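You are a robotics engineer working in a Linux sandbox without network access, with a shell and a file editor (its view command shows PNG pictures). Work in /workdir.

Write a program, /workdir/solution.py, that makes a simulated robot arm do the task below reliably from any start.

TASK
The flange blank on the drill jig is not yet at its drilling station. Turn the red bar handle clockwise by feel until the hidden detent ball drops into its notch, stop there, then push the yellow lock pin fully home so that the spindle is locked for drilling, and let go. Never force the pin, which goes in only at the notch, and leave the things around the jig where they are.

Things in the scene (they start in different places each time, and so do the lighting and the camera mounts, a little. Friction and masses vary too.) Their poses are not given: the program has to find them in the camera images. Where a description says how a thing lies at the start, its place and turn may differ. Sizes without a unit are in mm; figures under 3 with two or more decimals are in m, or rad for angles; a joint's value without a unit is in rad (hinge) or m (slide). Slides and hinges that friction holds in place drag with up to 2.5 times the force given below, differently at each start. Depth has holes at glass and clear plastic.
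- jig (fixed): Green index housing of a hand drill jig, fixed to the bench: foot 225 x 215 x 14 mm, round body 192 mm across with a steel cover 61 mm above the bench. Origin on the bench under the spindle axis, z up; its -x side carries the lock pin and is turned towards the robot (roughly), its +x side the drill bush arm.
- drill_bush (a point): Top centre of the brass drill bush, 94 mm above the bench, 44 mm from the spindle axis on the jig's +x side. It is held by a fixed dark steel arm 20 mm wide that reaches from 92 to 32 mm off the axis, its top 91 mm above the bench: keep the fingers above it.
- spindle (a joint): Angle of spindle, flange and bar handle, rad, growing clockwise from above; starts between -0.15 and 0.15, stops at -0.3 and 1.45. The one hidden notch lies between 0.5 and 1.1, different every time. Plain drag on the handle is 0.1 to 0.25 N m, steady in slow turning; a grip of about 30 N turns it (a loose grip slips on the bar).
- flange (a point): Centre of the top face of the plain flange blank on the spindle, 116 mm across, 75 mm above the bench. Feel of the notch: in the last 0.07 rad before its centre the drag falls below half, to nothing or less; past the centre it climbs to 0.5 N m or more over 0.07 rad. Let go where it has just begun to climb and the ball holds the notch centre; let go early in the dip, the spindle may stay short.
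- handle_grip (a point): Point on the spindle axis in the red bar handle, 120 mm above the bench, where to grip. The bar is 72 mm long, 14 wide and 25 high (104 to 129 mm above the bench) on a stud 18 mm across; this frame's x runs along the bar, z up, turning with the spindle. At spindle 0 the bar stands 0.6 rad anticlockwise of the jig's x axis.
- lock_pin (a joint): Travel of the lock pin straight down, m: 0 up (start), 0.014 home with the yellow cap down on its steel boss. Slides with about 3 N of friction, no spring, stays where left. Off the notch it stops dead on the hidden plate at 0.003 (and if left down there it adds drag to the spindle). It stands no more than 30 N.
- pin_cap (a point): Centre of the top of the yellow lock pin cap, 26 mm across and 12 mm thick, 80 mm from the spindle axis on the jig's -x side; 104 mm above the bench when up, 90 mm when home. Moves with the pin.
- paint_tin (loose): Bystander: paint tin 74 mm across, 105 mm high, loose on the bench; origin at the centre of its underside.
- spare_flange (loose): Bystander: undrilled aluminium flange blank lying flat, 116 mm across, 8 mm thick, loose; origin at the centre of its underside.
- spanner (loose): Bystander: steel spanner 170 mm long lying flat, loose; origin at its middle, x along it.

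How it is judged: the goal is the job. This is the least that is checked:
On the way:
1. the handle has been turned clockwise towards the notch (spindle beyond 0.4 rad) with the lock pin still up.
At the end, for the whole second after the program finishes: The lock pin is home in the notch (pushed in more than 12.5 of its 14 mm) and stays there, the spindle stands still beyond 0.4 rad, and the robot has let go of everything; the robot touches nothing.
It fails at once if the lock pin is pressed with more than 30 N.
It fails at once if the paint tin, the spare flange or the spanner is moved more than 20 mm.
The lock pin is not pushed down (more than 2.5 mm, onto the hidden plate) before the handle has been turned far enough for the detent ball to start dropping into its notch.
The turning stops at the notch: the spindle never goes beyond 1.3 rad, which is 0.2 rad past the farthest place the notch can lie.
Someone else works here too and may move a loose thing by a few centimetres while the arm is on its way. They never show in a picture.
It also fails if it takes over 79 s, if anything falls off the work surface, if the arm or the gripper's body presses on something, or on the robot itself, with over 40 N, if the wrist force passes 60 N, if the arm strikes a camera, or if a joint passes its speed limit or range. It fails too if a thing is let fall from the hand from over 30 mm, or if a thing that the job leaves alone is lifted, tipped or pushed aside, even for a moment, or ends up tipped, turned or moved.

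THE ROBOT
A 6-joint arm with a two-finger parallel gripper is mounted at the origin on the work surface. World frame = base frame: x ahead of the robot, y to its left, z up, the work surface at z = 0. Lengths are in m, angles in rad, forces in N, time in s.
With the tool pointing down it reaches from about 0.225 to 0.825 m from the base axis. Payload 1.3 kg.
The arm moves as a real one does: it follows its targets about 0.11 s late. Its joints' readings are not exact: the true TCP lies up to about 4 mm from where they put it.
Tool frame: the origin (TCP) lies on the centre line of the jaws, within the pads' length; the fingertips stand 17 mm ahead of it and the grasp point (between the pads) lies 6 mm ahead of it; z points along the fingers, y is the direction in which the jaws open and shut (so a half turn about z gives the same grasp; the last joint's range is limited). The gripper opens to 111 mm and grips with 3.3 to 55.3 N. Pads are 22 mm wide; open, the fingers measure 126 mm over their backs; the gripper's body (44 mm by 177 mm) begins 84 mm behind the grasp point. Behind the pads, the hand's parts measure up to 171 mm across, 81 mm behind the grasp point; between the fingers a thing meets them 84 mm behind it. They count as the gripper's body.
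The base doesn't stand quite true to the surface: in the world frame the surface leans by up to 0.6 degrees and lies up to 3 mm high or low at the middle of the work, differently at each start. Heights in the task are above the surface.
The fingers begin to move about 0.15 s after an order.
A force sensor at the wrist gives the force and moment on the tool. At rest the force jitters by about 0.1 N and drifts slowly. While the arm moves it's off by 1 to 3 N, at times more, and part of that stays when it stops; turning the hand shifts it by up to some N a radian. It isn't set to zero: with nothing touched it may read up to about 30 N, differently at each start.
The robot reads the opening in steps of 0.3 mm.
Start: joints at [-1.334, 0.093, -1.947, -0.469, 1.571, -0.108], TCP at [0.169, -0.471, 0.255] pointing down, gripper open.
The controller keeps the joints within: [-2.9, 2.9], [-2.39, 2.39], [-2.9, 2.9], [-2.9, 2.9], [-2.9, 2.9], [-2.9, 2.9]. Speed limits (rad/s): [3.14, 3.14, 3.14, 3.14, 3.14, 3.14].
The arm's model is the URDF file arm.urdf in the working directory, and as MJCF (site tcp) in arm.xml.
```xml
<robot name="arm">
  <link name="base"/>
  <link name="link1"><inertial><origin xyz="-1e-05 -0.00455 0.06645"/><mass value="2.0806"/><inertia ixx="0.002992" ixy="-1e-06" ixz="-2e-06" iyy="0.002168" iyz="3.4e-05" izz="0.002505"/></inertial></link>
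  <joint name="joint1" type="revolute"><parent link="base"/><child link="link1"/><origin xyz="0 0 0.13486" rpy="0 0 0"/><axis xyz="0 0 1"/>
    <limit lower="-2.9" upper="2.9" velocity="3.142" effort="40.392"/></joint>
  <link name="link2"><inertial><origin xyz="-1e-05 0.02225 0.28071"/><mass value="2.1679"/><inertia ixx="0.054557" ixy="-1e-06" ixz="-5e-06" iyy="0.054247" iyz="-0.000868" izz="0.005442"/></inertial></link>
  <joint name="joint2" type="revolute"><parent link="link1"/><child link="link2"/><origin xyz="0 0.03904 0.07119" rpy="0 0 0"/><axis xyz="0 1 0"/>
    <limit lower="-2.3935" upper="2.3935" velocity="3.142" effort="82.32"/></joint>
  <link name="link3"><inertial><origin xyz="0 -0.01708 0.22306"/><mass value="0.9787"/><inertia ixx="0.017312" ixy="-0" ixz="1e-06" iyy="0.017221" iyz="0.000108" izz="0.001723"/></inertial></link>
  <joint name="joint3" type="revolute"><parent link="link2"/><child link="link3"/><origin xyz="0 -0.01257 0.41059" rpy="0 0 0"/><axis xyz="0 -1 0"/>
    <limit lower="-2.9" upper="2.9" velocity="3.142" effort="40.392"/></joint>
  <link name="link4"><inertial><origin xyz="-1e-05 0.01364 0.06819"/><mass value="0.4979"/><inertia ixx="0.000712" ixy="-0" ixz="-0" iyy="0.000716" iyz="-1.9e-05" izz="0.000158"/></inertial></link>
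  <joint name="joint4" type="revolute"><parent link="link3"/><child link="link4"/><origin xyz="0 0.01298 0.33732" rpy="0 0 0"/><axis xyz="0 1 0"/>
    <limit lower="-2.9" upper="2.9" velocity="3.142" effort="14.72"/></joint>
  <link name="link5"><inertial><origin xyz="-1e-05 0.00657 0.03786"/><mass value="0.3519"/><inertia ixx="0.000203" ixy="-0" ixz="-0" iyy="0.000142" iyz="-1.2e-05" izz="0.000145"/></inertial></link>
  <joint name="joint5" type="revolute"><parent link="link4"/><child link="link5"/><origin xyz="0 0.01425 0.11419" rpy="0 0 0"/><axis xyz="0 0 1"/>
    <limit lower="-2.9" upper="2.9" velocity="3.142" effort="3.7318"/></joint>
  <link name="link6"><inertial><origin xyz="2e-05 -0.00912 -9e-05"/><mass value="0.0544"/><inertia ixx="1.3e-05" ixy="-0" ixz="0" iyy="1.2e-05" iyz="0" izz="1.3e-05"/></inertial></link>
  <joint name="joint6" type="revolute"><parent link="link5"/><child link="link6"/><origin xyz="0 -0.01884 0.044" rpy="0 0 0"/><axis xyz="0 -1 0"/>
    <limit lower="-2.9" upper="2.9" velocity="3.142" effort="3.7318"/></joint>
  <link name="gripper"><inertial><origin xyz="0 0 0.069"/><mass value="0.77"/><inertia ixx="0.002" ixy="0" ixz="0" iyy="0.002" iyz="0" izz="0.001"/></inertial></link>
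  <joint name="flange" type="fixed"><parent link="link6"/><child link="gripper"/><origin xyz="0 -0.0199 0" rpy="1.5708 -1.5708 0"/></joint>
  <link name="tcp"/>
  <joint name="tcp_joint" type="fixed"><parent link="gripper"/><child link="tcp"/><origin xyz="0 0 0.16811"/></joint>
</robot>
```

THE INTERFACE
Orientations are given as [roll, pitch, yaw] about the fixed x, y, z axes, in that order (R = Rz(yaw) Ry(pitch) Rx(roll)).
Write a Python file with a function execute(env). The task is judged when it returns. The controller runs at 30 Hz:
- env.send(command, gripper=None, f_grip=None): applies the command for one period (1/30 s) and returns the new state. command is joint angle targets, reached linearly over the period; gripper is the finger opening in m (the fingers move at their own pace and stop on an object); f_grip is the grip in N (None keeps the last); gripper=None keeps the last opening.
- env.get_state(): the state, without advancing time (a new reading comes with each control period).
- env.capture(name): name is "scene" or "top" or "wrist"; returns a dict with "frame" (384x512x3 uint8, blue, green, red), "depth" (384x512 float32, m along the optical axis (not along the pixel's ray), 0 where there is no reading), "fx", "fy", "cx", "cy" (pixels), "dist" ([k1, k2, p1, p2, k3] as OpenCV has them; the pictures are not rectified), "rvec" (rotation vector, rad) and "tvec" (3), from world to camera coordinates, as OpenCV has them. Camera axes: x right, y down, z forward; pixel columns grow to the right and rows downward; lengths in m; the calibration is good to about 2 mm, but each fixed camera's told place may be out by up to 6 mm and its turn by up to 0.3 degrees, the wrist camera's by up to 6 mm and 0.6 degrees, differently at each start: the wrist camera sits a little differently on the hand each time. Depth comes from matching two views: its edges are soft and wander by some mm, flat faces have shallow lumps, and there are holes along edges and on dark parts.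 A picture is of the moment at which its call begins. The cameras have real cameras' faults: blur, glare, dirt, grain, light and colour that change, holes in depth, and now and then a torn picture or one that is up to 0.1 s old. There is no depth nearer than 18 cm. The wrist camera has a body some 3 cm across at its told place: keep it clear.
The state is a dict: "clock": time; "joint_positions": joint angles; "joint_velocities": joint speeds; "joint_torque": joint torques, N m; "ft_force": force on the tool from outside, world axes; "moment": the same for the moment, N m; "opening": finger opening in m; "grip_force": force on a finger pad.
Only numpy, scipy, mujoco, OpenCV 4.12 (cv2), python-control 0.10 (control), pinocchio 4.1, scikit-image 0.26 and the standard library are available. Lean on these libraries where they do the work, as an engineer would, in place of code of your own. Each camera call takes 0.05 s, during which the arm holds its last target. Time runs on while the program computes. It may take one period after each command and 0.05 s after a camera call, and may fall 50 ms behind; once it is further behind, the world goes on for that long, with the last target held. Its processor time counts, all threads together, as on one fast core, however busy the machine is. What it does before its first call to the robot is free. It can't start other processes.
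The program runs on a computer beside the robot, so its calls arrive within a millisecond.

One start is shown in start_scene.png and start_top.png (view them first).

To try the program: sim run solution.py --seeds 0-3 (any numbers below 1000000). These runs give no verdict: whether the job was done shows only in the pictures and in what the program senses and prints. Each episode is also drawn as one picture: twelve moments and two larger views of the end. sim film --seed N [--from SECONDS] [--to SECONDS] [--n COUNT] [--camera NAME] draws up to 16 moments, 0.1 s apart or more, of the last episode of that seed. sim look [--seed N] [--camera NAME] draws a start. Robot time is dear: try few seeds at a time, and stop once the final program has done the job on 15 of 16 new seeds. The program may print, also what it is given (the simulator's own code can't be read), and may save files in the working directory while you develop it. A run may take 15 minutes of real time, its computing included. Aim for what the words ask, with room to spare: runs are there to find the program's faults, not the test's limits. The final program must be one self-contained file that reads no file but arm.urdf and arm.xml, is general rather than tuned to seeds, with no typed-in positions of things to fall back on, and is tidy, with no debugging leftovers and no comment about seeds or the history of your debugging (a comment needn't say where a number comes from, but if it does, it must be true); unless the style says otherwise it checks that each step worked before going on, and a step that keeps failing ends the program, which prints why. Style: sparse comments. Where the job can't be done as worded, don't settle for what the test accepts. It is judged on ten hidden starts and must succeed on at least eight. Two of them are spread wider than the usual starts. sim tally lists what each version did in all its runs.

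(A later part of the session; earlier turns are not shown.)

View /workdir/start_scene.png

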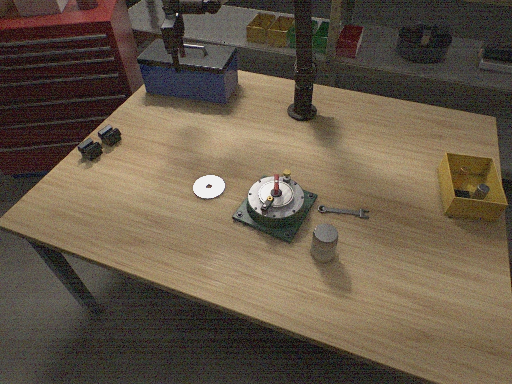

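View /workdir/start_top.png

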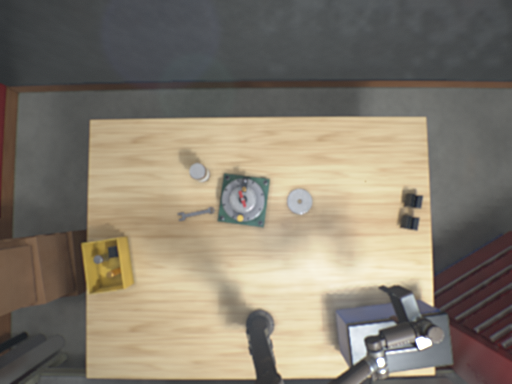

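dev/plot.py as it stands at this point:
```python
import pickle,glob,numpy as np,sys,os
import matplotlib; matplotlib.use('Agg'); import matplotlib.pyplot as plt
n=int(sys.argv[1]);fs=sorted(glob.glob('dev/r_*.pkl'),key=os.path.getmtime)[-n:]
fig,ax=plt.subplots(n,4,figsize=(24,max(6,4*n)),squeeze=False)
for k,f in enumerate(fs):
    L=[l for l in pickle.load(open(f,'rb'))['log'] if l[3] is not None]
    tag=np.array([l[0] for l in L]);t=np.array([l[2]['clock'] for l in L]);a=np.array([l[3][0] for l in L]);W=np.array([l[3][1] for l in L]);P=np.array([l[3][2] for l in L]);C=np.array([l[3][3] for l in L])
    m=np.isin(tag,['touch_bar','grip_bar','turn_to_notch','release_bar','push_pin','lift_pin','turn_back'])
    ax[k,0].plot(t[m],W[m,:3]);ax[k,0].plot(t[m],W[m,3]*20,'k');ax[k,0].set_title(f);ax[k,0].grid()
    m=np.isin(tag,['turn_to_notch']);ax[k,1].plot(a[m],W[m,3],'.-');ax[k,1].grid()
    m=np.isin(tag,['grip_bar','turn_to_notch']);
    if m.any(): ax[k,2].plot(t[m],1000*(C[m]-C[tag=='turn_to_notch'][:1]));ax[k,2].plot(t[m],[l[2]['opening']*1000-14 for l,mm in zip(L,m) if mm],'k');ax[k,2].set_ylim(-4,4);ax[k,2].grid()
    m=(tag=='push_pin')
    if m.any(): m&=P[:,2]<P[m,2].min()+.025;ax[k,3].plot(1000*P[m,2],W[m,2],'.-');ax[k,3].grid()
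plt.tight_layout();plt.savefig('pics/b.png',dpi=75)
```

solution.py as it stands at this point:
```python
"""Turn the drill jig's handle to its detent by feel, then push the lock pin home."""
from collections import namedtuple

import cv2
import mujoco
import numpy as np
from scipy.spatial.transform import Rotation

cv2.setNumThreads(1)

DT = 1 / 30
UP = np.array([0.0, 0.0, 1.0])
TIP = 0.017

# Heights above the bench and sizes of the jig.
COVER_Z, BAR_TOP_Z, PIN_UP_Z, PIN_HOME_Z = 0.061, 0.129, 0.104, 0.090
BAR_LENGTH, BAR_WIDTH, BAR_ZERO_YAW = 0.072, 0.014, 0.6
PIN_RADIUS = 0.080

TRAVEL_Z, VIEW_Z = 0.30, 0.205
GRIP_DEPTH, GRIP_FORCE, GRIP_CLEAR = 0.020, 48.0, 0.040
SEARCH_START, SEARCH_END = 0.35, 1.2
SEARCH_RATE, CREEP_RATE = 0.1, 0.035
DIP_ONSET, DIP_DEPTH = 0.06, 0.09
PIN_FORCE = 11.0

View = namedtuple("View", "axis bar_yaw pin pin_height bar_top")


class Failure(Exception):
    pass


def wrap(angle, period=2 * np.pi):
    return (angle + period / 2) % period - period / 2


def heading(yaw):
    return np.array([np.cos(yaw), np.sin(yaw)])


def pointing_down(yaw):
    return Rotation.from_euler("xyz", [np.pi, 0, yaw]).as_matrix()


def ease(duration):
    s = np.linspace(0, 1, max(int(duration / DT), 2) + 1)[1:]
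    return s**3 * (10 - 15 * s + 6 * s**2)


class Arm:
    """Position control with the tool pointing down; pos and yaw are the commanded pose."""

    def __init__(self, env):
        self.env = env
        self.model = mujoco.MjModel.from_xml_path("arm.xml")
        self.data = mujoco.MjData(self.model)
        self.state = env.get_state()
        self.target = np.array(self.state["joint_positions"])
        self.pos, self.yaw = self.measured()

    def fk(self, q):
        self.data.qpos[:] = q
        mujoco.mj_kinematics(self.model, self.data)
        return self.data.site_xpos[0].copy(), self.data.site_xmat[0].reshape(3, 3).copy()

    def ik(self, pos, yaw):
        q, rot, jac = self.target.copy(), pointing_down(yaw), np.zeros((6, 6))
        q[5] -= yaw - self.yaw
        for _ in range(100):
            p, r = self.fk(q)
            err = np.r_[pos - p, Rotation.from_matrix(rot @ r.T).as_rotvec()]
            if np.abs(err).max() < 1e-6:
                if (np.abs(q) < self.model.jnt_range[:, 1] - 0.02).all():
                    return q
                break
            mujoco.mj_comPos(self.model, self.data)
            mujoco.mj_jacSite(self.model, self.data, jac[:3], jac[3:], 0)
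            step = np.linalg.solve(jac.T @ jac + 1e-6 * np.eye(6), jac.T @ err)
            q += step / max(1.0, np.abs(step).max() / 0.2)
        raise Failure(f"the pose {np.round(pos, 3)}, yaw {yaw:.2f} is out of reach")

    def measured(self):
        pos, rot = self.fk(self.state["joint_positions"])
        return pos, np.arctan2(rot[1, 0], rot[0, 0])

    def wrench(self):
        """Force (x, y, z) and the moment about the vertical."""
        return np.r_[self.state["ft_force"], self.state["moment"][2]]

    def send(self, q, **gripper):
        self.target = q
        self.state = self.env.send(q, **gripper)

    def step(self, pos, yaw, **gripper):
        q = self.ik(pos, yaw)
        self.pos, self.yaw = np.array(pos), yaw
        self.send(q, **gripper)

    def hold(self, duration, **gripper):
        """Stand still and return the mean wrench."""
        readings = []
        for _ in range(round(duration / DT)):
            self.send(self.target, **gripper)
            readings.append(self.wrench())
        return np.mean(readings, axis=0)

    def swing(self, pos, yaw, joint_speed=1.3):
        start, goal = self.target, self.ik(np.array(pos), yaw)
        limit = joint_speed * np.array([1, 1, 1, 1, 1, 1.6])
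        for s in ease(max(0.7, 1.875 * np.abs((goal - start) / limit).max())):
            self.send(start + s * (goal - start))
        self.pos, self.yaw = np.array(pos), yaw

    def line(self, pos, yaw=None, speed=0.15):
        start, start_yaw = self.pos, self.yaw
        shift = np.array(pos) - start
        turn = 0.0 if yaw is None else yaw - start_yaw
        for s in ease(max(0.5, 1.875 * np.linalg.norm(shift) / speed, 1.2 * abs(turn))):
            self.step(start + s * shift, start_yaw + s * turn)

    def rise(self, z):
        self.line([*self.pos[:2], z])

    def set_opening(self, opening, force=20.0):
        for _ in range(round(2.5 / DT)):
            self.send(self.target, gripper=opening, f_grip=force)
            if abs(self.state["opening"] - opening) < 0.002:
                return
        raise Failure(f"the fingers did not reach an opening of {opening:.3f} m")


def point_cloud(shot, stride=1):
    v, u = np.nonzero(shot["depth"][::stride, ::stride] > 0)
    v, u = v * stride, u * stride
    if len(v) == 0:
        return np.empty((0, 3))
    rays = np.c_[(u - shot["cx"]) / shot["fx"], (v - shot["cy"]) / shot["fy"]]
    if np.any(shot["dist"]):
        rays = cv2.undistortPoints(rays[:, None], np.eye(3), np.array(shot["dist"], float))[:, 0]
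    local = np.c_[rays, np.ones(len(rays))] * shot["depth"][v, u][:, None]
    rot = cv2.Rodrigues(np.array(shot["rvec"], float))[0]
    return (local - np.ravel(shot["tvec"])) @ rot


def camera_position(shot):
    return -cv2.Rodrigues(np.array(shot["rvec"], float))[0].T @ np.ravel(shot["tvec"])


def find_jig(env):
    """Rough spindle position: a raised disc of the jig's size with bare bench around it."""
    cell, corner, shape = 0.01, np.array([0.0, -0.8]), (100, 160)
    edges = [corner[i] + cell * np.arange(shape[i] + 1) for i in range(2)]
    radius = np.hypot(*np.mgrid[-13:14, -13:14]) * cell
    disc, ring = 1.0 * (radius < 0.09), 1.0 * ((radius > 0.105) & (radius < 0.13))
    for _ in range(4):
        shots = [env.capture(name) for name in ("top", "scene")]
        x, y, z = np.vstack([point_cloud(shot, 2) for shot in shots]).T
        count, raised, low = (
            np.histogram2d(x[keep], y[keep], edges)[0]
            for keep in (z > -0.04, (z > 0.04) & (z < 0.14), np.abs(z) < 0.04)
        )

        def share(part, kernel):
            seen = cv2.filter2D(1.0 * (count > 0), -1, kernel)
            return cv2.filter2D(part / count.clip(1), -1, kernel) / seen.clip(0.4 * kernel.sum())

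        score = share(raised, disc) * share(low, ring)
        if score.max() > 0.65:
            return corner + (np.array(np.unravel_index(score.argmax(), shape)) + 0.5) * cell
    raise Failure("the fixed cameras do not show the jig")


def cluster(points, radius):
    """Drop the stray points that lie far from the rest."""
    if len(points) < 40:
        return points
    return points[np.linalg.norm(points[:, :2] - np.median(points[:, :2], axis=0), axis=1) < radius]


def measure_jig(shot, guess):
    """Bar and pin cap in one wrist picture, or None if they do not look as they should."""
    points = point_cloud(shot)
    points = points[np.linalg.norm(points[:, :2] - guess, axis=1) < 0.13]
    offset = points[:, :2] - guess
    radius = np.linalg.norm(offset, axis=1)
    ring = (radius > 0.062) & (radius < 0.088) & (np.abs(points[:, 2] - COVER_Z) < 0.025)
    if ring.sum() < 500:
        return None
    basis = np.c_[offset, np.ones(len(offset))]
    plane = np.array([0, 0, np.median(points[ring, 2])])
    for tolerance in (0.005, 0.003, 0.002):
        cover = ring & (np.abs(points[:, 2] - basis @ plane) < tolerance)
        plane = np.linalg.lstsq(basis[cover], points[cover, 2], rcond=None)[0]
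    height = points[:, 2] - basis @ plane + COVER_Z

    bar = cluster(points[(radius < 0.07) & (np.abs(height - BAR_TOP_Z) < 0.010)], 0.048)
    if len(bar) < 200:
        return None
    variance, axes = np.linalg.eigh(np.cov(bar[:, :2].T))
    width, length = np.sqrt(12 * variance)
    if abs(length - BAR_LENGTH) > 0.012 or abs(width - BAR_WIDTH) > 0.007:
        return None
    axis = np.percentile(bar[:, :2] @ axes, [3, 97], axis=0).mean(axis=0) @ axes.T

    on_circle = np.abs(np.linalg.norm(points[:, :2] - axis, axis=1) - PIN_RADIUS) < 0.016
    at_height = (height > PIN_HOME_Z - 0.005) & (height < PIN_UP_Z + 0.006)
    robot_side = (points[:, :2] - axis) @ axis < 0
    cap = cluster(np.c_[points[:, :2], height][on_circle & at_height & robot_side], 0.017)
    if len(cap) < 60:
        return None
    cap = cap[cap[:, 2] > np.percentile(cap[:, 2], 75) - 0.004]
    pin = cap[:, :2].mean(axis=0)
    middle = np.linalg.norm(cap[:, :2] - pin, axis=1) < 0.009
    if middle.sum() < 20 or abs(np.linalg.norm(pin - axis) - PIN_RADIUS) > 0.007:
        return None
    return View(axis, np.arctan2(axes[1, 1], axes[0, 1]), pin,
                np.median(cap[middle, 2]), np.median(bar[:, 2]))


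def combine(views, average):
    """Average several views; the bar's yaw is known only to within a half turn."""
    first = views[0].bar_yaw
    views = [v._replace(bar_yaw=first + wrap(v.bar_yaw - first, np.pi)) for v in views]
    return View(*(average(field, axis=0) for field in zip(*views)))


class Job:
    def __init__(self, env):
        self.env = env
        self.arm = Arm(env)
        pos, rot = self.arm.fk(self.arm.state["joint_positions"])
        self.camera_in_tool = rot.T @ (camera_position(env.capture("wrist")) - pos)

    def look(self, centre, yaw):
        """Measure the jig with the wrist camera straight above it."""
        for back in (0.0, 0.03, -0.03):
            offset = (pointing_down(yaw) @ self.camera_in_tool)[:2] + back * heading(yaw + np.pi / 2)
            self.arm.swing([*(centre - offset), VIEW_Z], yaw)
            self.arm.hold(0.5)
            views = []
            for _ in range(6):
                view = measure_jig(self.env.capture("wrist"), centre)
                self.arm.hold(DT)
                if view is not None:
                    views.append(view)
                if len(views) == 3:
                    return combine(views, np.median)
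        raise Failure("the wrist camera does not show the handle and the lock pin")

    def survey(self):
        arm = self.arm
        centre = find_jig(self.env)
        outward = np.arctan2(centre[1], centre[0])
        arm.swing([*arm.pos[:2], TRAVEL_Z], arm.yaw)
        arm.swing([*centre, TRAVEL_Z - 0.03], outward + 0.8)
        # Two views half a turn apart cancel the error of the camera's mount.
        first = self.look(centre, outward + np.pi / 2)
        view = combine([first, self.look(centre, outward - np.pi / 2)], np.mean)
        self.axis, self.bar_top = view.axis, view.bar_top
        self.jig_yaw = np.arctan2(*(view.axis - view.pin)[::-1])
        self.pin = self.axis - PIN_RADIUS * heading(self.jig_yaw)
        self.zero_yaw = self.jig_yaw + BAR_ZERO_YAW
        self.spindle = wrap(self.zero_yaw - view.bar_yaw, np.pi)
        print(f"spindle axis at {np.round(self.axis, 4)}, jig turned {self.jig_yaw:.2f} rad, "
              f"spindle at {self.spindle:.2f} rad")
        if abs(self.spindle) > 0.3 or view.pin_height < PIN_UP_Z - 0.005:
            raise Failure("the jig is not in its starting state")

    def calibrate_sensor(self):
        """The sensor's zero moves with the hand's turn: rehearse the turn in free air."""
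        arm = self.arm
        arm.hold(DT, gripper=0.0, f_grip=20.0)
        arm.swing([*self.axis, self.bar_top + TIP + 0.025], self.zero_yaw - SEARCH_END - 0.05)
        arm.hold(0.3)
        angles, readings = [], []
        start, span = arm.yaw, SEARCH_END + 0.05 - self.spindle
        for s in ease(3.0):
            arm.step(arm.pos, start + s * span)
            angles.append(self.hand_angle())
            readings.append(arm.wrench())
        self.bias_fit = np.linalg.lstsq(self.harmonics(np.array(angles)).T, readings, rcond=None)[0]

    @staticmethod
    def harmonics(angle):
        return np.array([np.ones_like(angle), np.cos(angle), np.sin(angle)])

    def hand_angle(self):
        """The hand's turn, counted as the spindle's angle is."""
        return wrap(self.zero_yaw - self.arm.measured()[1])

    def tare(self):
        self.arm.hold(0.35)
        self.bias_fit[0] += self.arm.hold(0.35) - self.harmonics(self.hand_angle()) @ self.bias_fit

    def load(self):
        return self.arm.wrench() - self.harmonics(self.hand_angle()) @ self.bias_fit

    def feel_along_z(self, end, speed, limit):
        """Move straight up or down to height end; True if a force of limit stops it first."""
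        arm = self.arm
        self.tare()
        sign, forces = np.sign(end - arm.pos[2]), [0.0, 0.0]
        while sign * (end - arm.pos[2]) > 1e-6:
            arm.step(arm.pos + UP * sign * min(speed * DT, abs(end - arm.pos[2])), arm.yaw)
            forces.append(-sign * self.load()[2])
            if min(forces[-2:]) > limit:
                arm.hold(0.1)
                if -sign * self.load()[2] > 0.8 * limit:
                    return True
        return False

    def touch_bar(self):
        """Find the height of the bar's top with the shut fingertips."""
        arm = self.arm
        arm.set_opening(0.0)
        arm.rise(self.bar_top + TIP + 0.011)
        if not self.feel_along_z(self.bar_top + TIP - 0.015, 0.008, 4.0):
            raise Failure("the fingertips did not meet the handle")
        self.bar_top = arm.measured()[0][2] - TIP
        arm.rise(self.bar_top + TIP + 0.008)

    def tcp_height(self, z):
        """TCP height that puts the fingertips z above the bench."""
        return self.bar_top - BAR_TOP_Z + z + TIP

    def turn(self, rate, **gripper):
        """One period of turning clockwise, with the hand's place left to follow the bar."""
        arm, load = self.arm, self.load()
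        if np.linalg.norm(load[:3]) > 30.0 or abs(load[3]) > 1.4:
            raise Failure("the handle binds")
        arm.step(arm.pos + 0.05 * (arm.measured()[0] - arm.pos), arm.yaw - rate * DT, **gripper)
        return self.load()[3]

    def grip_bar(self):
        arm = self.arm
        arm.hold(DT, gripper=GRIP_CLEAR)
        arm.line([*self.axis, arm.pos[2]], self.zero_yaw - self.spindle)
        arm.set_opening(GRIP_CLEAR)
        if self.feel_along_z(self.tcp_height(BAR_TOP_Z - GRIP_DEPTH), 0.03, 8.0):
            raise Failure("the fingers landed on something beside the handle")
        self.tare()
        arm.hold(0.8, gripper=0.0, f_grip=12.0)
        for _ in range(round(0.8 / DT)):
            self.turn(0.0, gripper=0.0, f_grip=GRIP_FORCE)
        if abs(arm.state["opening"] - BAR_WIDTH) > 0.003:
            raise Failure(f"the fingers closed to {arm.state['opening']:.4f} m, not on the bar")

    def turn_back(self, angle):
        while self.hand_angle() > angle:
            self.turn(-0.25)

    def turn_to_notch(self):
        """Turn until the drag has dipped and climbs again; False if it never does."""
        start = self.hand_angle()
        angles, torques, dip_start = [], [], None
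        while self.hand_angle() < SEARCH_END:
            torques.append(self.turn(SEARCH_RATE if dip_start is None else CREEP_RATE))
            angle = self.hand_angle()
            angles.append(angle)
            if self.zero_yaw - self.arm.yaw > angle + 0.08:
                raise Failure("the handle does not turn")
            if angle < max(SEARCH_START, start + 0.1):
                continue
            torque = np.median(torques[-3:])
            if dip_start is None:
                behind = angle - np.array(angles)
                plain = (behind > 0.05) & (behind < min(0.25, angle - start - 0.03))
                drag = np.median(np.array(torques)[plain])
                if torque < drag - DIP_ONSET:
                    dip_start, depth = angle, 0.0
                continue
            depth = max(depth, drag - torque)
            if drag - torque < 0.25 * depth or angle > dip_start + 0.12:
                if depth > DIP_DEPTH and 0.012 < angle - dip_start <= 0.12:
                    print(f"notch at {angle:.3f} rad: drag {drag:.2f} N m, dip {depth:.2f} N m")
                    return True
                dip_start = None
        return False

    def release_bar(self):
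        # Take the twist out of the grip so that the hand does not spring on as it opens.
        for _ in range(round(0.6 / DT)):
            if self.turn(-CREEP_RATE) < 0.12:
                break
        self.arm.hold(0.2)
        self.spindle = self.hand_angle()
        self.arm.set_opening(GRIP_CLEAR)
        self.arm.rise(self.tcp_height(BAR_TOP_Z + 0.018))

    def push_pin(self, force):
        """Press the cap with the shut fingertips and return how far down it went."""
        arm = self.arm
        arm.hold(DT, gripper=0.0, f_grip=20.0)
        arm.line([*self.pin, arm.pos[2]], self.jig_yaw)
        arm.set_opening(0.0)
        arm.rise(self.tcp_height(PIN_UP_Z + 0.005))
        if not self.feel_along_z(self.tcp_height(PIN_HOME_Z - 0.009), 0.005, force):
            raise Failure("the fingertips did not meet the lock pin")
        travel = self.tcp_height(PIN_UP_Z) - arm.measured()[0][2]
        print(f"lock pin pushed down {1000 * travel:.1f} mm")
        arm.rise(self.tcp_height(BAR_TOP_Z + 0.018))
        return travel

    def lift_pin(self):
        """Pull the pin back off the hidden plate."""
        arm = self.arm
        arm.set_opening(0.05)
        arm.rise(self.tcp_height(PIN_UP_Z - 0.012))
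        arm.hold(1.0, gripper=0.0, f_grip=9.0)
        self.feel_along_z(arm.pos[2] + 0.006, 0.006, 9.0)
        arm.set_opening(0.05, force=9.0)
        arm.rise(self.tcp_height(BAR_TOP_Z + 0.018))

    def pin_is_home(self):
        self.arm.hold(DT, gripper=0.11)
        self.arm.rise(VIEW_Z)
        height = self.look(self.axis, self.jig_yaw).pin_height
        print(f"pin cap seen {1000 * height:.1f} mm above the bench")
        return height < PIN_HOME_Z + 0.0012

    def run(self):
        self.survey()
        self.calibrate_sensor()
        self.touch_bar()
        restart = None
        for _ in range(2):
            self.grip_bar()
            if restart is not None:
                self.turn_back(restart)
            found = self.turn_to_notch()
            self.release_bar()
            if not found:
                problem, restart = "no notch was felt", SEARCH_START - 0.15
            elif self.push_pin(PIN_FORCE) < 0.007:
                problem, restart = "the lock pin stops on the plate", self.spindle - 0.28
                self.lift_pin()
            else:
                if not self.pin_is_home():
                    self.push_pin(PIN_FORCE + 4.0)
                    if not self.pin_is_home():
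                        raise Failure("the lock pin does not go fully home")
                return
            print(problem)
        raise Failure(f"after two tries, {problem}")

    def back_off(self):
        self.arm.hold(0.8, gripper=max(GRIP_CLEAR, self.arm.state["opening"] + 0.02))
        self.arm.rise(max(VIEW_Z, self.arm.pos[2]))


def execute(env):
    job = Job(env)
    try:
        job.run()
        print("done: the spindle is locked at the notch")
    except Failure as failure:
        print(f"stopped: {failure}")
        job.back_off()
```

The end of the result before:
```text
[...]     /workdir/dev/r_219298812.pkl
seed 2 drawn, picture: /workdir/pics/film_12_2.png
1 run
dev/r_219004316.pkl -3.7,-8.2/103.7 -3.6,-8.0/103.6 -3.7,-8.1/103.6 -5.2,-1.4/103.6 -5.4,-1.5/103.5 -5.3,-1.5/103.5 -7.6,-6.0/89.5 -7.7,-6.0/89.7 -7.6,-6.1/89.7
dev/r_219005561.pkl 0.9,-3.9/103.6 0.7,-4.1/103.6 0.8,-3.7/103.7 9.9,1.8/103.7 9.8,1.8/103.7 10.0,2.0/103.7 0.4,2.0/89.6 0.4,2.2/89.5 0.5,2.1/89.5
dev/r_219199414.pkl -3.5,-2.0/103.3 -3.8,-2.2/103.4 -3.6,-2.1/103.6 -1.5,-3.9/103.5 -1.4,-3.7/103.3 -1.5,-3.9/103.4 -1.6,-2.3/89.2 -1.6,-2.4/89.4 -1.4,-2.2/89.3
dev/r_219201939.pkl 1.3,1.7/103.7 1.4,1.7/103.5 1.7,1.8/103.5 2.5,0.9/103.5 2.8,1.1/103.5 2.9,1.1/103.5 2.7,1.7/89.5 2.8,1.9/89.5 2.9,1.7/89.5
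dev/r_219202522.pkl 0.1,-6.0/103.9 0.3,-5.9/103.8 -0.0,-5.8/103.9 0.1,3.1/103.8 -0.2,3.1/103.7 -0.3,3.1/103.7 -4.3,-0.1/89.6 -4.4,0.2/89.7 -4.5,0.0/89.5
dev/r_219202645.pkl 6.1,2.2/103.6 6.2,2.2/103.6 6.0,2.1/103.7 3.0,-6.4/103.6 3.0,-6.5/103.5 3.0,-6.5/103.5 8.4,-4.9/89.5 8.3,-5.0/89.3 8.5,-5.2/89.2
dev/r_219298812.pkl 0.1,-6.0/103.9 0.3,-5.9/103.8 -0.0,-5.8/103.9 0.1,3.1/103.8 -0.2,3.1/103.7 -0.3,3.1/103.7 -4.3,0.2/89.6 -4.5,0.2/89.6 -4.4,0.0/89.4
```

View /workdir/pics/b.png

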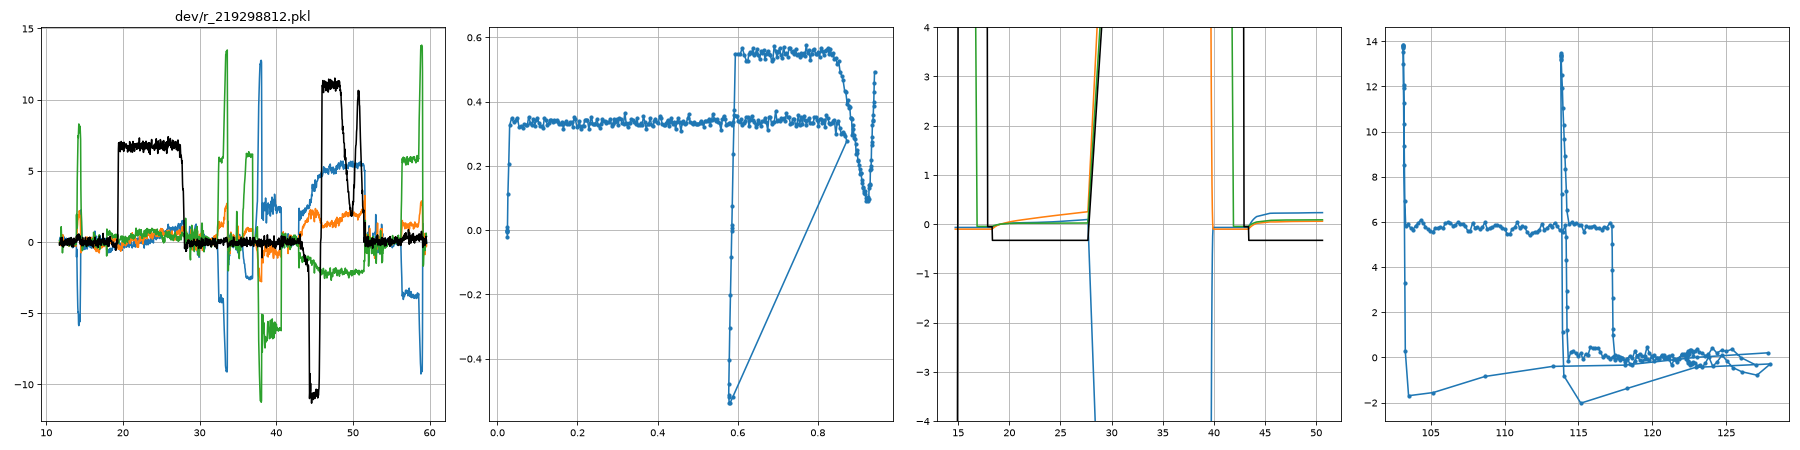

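```bash
cd /workdir; python3 - <<'E'
s=open('solution.py').read()
def rep(a,b):
    global s
    assert s.count(a)==1,a
    s=s.replace(a,b)
rep('''        arm = self.arm
        self.tare()
        sign,''','''        arm = self.arm
        sign,''')
rep("        if not self.feel_along_z(self.bar_top","        self.tare()\n        if not self.feel_along_z(self.bar_top")
rep("        if self.feel_along_z(self.tcp_height(BAR","        self.tare()\n        if self.feel_along_z(self.tcp_height(BAR")
rep("        if not self.feel_along_z(self.tcp_height(PIN","        self.tare()\n        if not self.feel_along_z(self.tcp_height(PIN")
rep('''        arm.hold(1.0, gripper=0.0, f_grip=9.0)
        self.feel_along_z(arm.pos[2] + 0.006, 0.006, 9.0)
        arm.set_opening(0.05, force=9.0)
''','''        self.tare()
        arm.hold(1.0, gripper=0.0, f_grip=12.0)
        start = arm.measured()[0][2]
        self.feel_along_z(start + 0.009, 0.006, PIN_FORCE)
        if arm.measured()[0][2] < start + 0.002:
            raise Failure("the lock pin does not come back up")
        arm.set_opening(0.05, force=12.0)
''')
open('solution.py','w').write(s)
E
tail -8 dev/d.py > dev/inj.py; cat solution.py dev/wrap.py dev/inj.py > dev/d.py; sim run dev/d.py --seeds 2; python3 dev/plot.py 1
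```

View /workdir/pics/b.png

```text
seed 2: ran (62.83 s)
  peaks (forces smoothed over 0.04 s; joint_speed as a share of its limit): {'wrist_N': 20.19, 'joint_speed': 0.68}
  printed:
    spindle axis at [ 0.525  -0.1264], jig turned -0.63 rad, spindle at 0.02 rad
    lock pin pushed down 3.5 mm
    the lock pin stops on the plate
    notch at 0.937 rad: drag 0.33 N m, dip 0.26 N m
    lock pin pushed down 14.2 mm
    pin cap seen 89.7 mm above the bench
    done: the spindle is locked at the notch
    /workdir/dev/r_219411379.pkl
seed 2 drawn, picture: /workdir/pics/film_13_2.png
1 run
```

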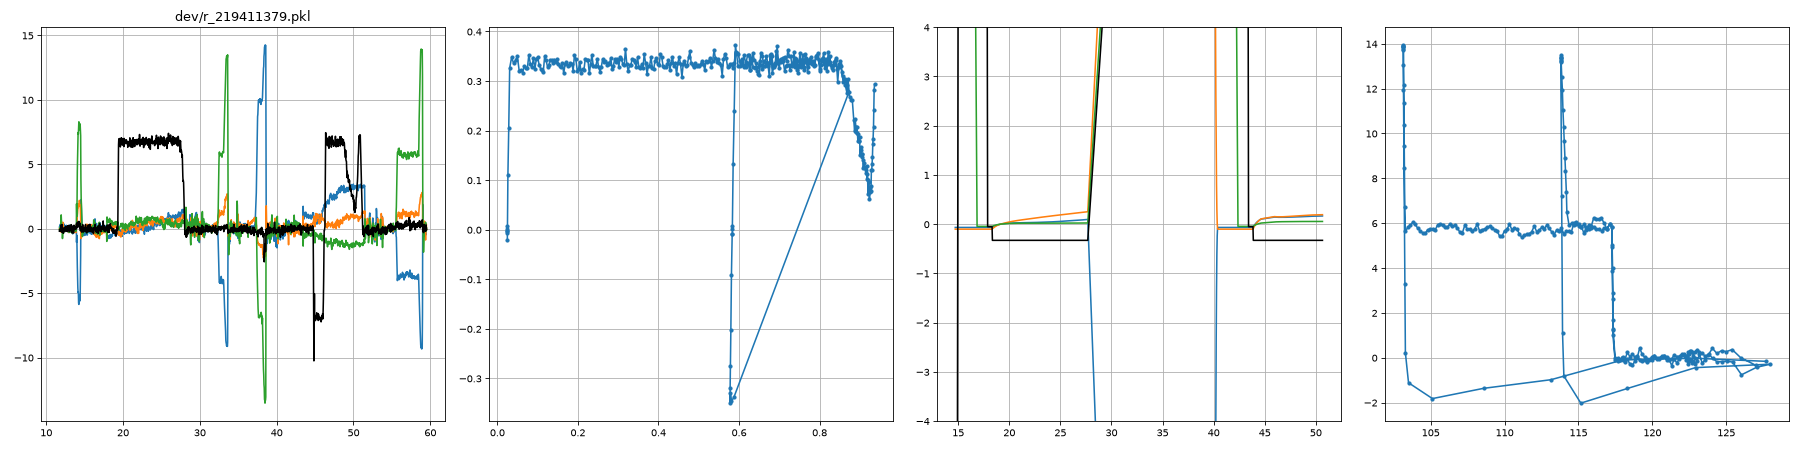

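```bash
cd /workdir; python3 -m pyflakes solution.py 2>&1 | head; sed -n 1,30p solution.py; sed -n '/^class Job/,$p' solution.py | head -90; sim run solution.py --seeds 100-107 | grep -v drawn
```

```text
"""Turn the drill jig's handle to its detent by feel, then push the lock pin home."""
from collections import namedtuple

import cv2
import mujoco
import numpy as np
from scipy.spatial.transform import Rotation

cv2.setNumThreads(1)

DT = 1 / 30
UP = np.array([0.0, 0.0, 1.0])
TIP = 0.017

# Heights above the bench and sizes of the jig.
COVER_Z, BAR_TOP_Z, PIN_UP_Z, PIN_HOME_Z = 0.061, 0.129, 0.104, 0.090
BAR_LENGTH, BAR_WIDTH, BAR_ZERO_YAW = 0.072, 0.014, 0.6
PIN_RADIUS = 0.080

TRAVEL_Z, VIEW_Z = 0.30, 0.205
GRIP_DEPTH, GRIP_FORCE, GRIP_CLEAR = 0.020, 48.0, 0.040
SEARCH_START, SEARCH_END = 0.35, 1.2
SEARCH_RATE, CREEP_RATE = 0.1, 0.035
DIP_ONSET, DIP_DEPTH = 0.06, 0.09
PIN_FORCE = 11.0

View = namedtuple("View", "axis bar_yaw pin pin_height bar_top")


class Failure(Exception):
class Job:
    def __init__(self, env):
        self.env = env
        self.arm = Arm(env)
        pos, rot = self.arm.fk(self.arm.state["joint_positions"])
        self.camera_in_tool = rot.T @ (camera_position(env.capture("wrist")) - pos)

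    def look(self, centre, yaw):
        """Measure the jig with the wrist camera straight above it."""
        for back in (0.0, 0.03, -0.03):
            offset = (pointing_down(yaw) @ self.camera_in_tool)[:2] + back * heading(yaw + np.pi / 2)
            self.arm.swing([*(centre - offset), VIEW_Z], yaw)
            self.arm.hold(0.5)
            views = []
            for _ in range(6):
                view = measure_jig(self.env.capture("wrist"), centre)
                self.arm.hold(DT)
                if view is not None:
                    views.append(view)
                if len(views) == 3:
                    return combine(views, np.median)
        raise Failure("the wrist camera does not show the handle and the lock pin")

    def survey(self):
        arm = self.arm
        centre = find_jig(self.env)
        outward = np.arctan2(centre[1], centre[0])
        arm.swing([*arm.pos[:2], TRAVEL_Z], arm.yaw)
        arm.swing([*centre, TRAVEL_Z - 0.03], outward + 0.8)
        # Two views half a turn apart cancel the error of the camera's mount.
        first = self.look(centre, outward + np.pi / 2)
        view = combine([first, self.look(centre, outward - np.pi / 2)], np.mean)
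        self.axis, self.bar_top = view.axis, view.bar_top
        self.jig_yaw = np.arctan2(*(view.axis - view.pin)[::-1])
        self.pin = self.axis - PIN_RADIUS * heading(self.jig_yaw)
        self.zero_yaw = self.jig_yaw + BAR_ZERO_YAW
        self.spindle = wrap(self.zero_yaw - view.bar_yaw, np.pi)
        print(f"spindle axis at {np.round(self.axis, 4)}, jig turned {self.jig_yaw:.2f} rad, "
              f"spindle at {self.spindle:.2f} rad")
        if abs(self.spindle) > 0.3 or view.pin_height < PIN_UP_Z - 0.005:
            raise Failure("the jig is not in its starting state")

    def calibrate_sensor(self):
        """The sensor's zero moves with the hand's turn: rehearse the turn in free air."""
        arm = self.arm
        arm.hold(DT, gripper=0.0, f_grip=20.0)
        arm.swing([*self.axis, self.bar_top + TIP + 0.025], self.zero_yaw - SEARCH_END - 0.05)
        arm.hold(0.3)
        angles, readings = [], []
        start, span = arm.yaw, SEARCH_END + 0.05 - self.spindle
        for s in ease(3.0):
            arm.step(arm.pos, start + s * span)
            angles.append(self.hand_angle())
            readings.append(arm.wrench())
        self.bias_fit = np.linalg.lstsq(self.harmonics(np.array(angles)).T, readings, rcond=None)[0]

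    @staticmethod
    def harmonics(angle):
        return np.array([np.ones_like(angle), np.cos(angle), np.sin(angle)])

    def hand_angle(self):
        """The hand's turn, counted as the spindle's angle is."""
        return wrap(self.zero_yaw - self.arm.measured()[1])

    def tare(self):
        self.arm.hold(0.35)
        self.bias_fit[0] += self.arm.hold(0.35) - self.harmonics(self.hand_angle()) @ self.bias_fit

    def load(self):
        return self.arm.wrench() - self.harmonics(self.hand_angle()) @ self.bias_fit

    def feel_along_z(self, end, speed, limit):
        """Move straight up or down to height end; True if a force of limit stops it first."""
        arm = self.arm
        sign, forces = np.sign(end - arm.pos[2]), [0.0, 0.0]
        while sign * (end - arm.pos[2]) > 1e-6:
            arm.step(arm.pos + UP * sign * min(speed * DT, abs(end - arm.pos[2])), arm.yaw)
            forces.append(-sign * self.load()[2])
            if min(forces[-2:]) > limit:
                arm.hold(0.1)
                if -sign * self.load()[2] > 0.8 * limit:
                    return True
        return False

    def touch_bar(self):
        """Find the height of the bar's top with the shut fingertips."""
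        arm = self.arm
        arm.set_opening(0.0)
        arm.rise(self.bar_top + TIP + 0.011)
        self.tare()
seed 100: ran (40.27 s)
  peaks (forces smoothed over 0.04 s; joint_speed as a share of its limit): {'wrist_N': 15.67, 'joint_speed': 0.68}
  printed:
    spindle axis at [0.5826 0.0107], jig turned -0.75 rad, spindle at 0.15 rad
    notch at 0.862 rad: drag 0.36 N m, dip 0.25 N m
    lock pin pushed down 14.1 mm
    pin cap seen 89.6 mm above the bench
    done: the spindle is locked at the notch
seed 101: ran (41.77 s)
  peaks (forces smoothed over 0.04 s; joint_speed as a share of its limit): {'wrist_N': 15.22, 'joint_speed': 0.69}
  printed:
    spindle axis at [0.6019 0.0511], jig turned 0.22 rad, spindle at -0.13 rad
    notch at 0.664 rad: drag 0.28 N m, dip 0.25 N m
    lock pin pushed down 15.0 mm
    pin cap seen 89.5 mm above the bench
    done: the spindle is locked at the notch
seed 102: ran (40.43 s)
  peaks (forces smoothed over 0.04 s; joint_speed as a share of its limit): {'wrist_N': 16.19, 'joint_speed': 0.68}
  printed:
    spindle axis at [0.5639 0.0641], jig turned 0.25 rad, spindle at 0.05 rad
    notch at 0.781 rad: drag 0.34 N m, dip 0.25 N m
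    lock pin pushed down 14.5 mm
    pin cap seen 89.3 mm above the bench
    done: the spindle is locked at the notch
seed 103: ran (38.07 s)
  peaks (forces smoothed over 0.04 s; joint_speed as a share of its limit): {'wrist_N': 15.79, 'joint_speed': 0.68}
  printed:
    spindle axis at [ 0.6592 -0.0424], jig turned 0.16 rad, spindle at 0.11 rad
    notch at 0.568 rad: drag 0.28 N m, dip 0.25 N m
    lock pin pushed down 14.7 mm
    pin cap seen 89.5 mm above the bench
    done: the spindle is locked at the notch
seed 104: ran (42.97 s)
  peaks (forces smoothed over 0.04 s; joint_speed as a share of its limit): {'wrist_N': 15.54, 'joint_speed': 0.68}
  printed:
    spindle axis at [0.5585 0.1024], jig turned -0.60 rad, spindle at -0.04 rad
    notch at 0.958 rad: drag 0.31 N m, dip 0.24 N m
    lock pin pushed down 13.9 mm
    pin cap seen 89.5 mm above the bench
    done: the spindle is locked at the notch
seed 105: ran (39.9 s)
  peaks (forces smoothed over 0.04 s; joint_speed as a share of its limit): {'wrist_N': 16.82, 'joint_speed': 0.68}
  printed:
    spindle axis at [0.552  0.1081], jig turned -0.03 rad, spindle at 0.09 rad
    notch at 0.742 rad: drag 0.34 N m, dip 0.23 N m
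    lock pin pushed down 14.0 mm
    pin cap seen 89.5 mm above the bench
    done: the spindle is locked at the notch
seed 106: ran (39.73 s)
  peaks (forces smoothed over 0.04 s; joint_speed as a share of its limit): {'wrist_N': 16.67, 'joint_speed': 0.69}
  printed:
    spindle axis at [0.5283 0.0571], jig turned -0.04 rad, spindle at -0.03 rad
    notch at 0.557 rad: drag 0.33 N m, dip 0.28 N m
    lock pin pushed down 14.8 mm
    pin cap seen 89.1 mm above the bench
    done: the spindle is locked at the notch
seed 107: ran (41.83 s)
  peaks (forces smoothed over 0.04 s; joint_speed as a share of its limit): {'wrist_N': 15.06, 'joint_speed': 0.68}
  printed:
    spindle axis at [0.6521 0.0645], jig turned -0.05 rad, spindle at 0.15 rad
    notch at 1.035 rad: drag 0.30 N m, dip 0.23 N m
    lock pin pushed down 14.1 mm
    pin cap seen 89.4 mm above the bench
    done: the spindle is locked at the notch
8 run
```

```bash
cd /workdir; cat > dev/t2.py <<'E'
import sys;sys.path.insert(0,'.')
from solution import *
class E:
    def get_state(s): return {'joint_positions':np.array([-1.334,0.1,-1.95,-0.46,1.571,-0.108])}
cam=np.array([.0756,.0206,-.147])
for r in (.35,.45,.6,.7,.75,.78):
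  bad=0;n=0;mx=0
  for b in (-.7,-.3,0,.3,.7):
    for jy in (-1.1,0,1.1):
        a=Arm(E());c=r*heading(b);n+=1;j=b+jy;o=lambda y:c-(pointing_down(y)@cam)[:2]
        try:
            for p,y in [([*a.pos[:2],.3],a.yaw),([*c,.27],b+.8),([*o(b+1.57),.205],b+1.57),([*o(b-1.57),.205],b-1.57),([*c,.17],j-.65),([*c,.126],j+.75),([*c,.126],j-.6),([*(c-.08*heading(j)),.1],j),([*o(j),.205],j)]:
                q=a.ik(np.array(p),y);assert q[2]<0 and abs(q[4]-1.57)<.01;a.target=q;a.pos=np.array(p);a.yaw=y
        except (Failure,AssertionError) as e: bad+=1;err=e
  print(r,bad,n,err if bad else '')
E
python3 dev/t2.py
```

View /workdir/pics/film_11_5.png

```text
0.35 0 15 
0.45 0 15 
0.6 0 15 
0.7 0 15 
0.75 0 15 
0.78 0 15
```

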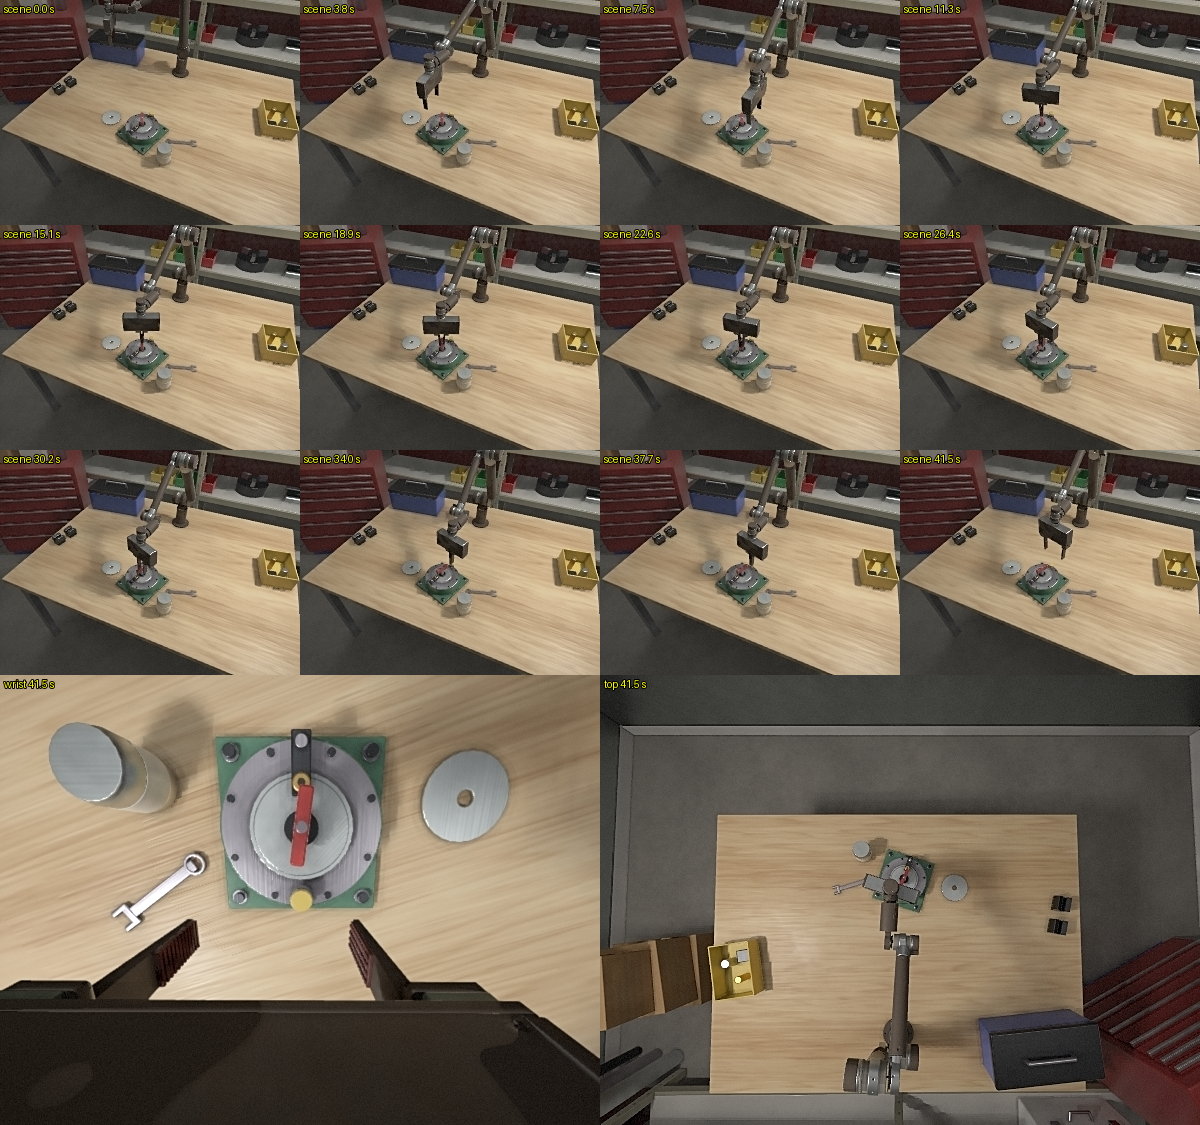

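```bash
cd /workdir; sim run solution.py --seeds 108-115; sim tally solution.py
```

```text
seed 108: ran (39.37 s)
  peaks (forces smoothed over 0.04 s; joint_speed as a share of its limit): {'wrist_N': 14.04, 'joint_speed': 0.68}
  printed:
    spindle axis at [0.6522 0.0493], jig turned -0.35 rad, spindle at -0.01 rad
    notch at 0.647 rad: drag 0.34 N m, dip 0.24 N m
    lock pin pushed down 14.9 mm
    pin cap seen 89.7 mm above the bench
    done: the spindle is locked at the notch
seed 109: ran (43.9 s)
  peaks (forces smoothed over 0.04 s; joint_speed as a share of its limit): {'wrist_N': 17.52, 'joint_speed': 0.68}
  printed:
    spindle axis at [ 0.5365 -0.0156], jig turned -0.18 rad, spindle at 0.07 rad
    notch at 1.105 rad: drag 0.36 N m, dip 0.26 N m
    lock pin pushed down 14.8 mm
    pin cap seen 89.3 mm above the bench
    done: the spindle is locked at the notch
seed 110: ran (45.17 s)
  peaks (forces smoothed over 0.04 s; joint_speed as a share of its limit): {'wrist_N': 14.03, 'joint_speed': 0.7}
  printed:
    spindle axis at [ 0.6675 -0.0217], jig turned 0.23 rad, spindle at -0.08 rad
    notch at 1.028 rad: drag 0.37 N m, dip 0.27 N m
    lock pin pushed down 15.1 mm
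    pin cap seen 89.4 mm above the bench
    done: the spindle is locked at the notch
seed 111: ran (38.63 s)
  peaks (forces smoothed over 0.04 s; joint_speed as a share of its limit): {'wrist_N': 15.95, 'joint_speed': 0.69}
  printed:
    spindle axis at [ 0.6009 -0.1829], jig turned 0.28 rad, spindle at 0.07 rad
    notch at 0.575 rad: drag 0.37 N m, dip 0.25 N m
    lock pin pushed down 14.2 mm
    pin cap seen 89.5 mm above the bench
    done: the spindle is locked at the notch
seed 112: ran (43.37 s)
  peaks (forces smoothed over 0.04 s; joint_speed as a share of its limit): {'wrist_N': 13.86, 'joint_speed': 0.68}
  printed:
    spindle axis at [0.6568 0.1603], jig turned -0.67 rad, spindle at -0.13 rad
    notch at 0.802 rad: drag 0.34 N m, dip 0.26 N m
    lock pin pushed down 15.1 mm
    pin cap seen 89.4 mm above the bench
    done: the spindle is locked at the notch
seed 113: ran (41.57 s)
  peaks (forces smoothed over 0.04 s; joint_speed as a share of its limit): {'wrist_N': 15.31, 'joint_speed': 0.68}
  printed:
    spindle axis at [0.583  0.1969], jig turned -0.08 rad, spindle at -0.11 rad
    notch at 0.690 rad: drag 0.32 N m, dip 0.25 N m
    lock pin pushed down 14.2 mm
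    pin cap seen 89.4 mm above the bench
    done: the spindle is locked at the notch
seed 114: ran (41.5 s)
  peaks (forces smoothed over 0.04 s; joint_speed as a share of its limit): {'wrist_N': 15.04, 'joint_speed': 0.68}
  printed:
    spindle axis at [ 0.5346 -0.1497], jig turned 0.08 rad, spindle at 0.04 rad
    notch at 0.895 rad: drag 0.31 N m, dip 0.25 N m
    lock pin pushed down 14.7 mm
    pin cap seen 89.6 mm above the bench
    done: the spindle is locked at the notch
seed 115: ran (37.97 s)
  peaks (forces smoothed over 0.04 s; joint_speed as a share of its limit): {'wrist_N': 16.53, 'joint_speed': 0.68}
  printed:
    spindle axis at [0.5655 0.0076], jig turned -0.22 rad, spindle at 0.12 rad
    notch at 0.670 rad: drag 0.35 N m, dip 0.24 N m
    lock pin pushed down 14.1 mm
    pin cap seen 89.3 mm above the bench
    done: the spindle is locked at the notch
seed 108 drawn, picture: /workdir/pics/film_29_108.png
seed 109 drawn, picture: /workdir/pics/film_29_109.png
seed 110 drawn, picture: /workdir/pics/film_29_110.png
seed 111 drawn, picture: /workdir/pics/film_29_111.png
seed 112 drawn, picture: /workdir/pics/film_29_112.png
seed 113 drawn, picture: /workdir/pics/film_29_113.png
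seed 114 drawn, picture: /workdir/pics/film_29_114.png
seed 115 drawn, picture: /workdir/pics/film_29_115.png
8 run
version 1, dev/p0.py: 2 runs, on seeds 0-1; peak wrist force 2 N, highest fall 0 mm, largest shift of a thing to be left alone 0 mm
version 2, dev/p1.py: 3 runs, on seeds 0-2; peak wrist force 2 N, highest fall 0 mm, largest shift of a thing to be left alone 0 mm
version 3, dev/d.py: 2 runs, on seeds 0-1; peak wrist force 20 N, highest fall 0 mm, largest shift of a thing to be left alone 0 mm
version 4, dev/d.py: 4 runs, on seeds 2-5; peak wrist force 17 N, highest fall 0 mm, largest shift of a thing to be left alone 0 mm
version 5, dev/d.py: 1 runs, on seeds 2; peak wrist force 16 N, highest fall 0 mm, largest shift of a thing to be left alone 0 mm
version 6, dev/d.py: 1 runs, on seeds 2; peak wrist force 20 N, highest fall 0 mm, largest shift of a thing to be left alone 0 mm
version 7, solution.py as it stands: 16 runs, on seeds 100-115; peak wrist force 18 N, highest fall 0 mm, largest shift of a thing to be left alone 0 mm
```

View /workdir/pics/film_29_112.png

```bash
cd /workdir; rm -rf dev __pycache__; ls; grep -n '#' solution.py
```

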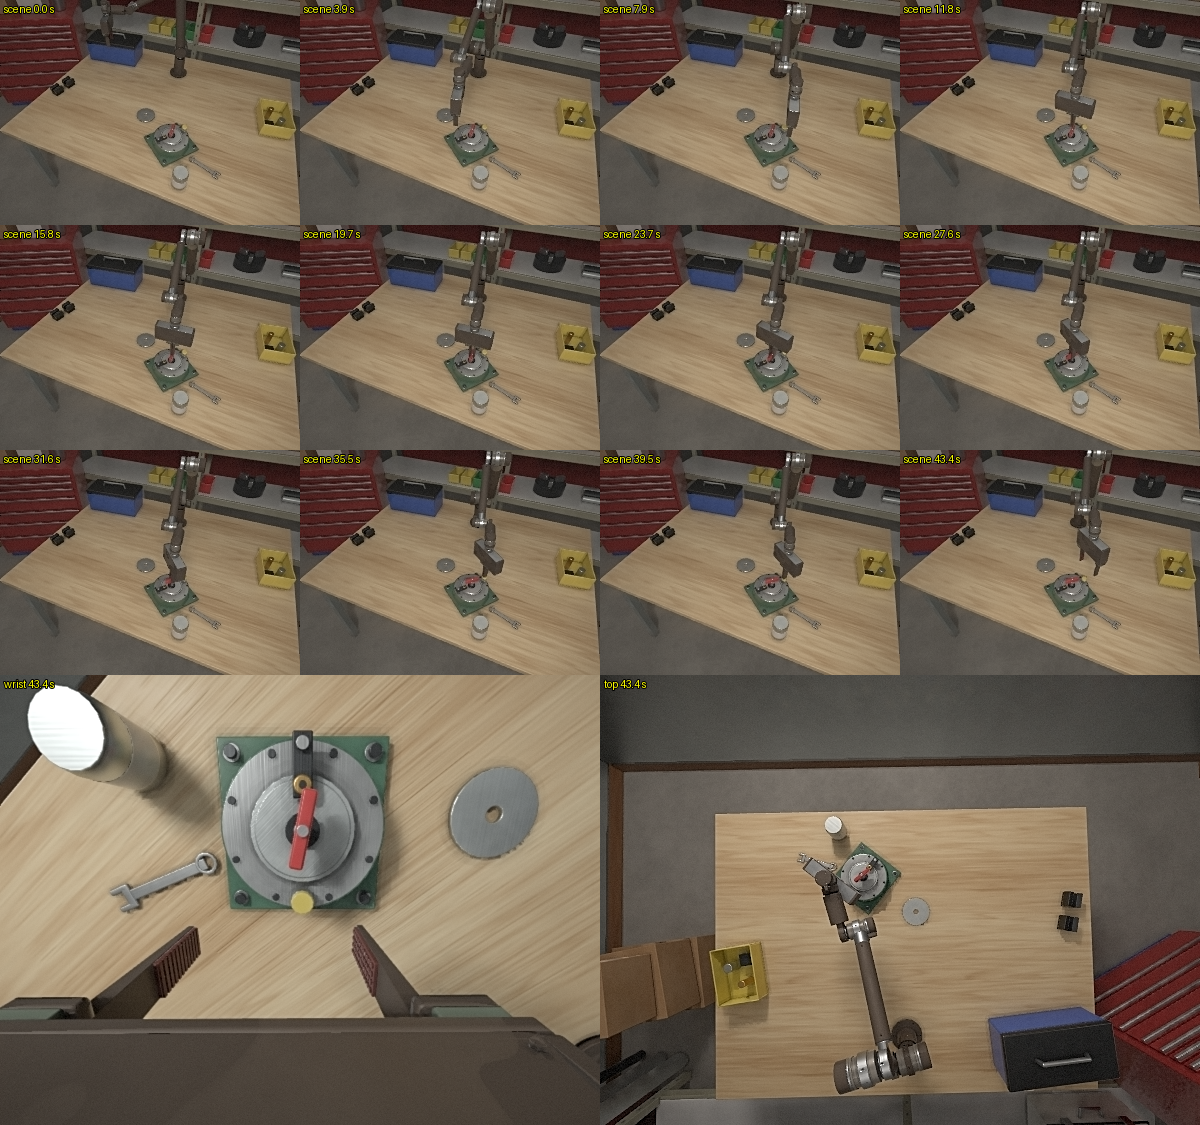

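```text
arm.urdf
arm.xml
pics
solution.py
start_scene.png
start_top.png
15:# Heights above the bench and sizes of the jig.
257:        # Two views half a turn apart cancel the error of the camera's mount.
383:        # Take the twist out of the grip so that the hand does not spring on as it opens.
```

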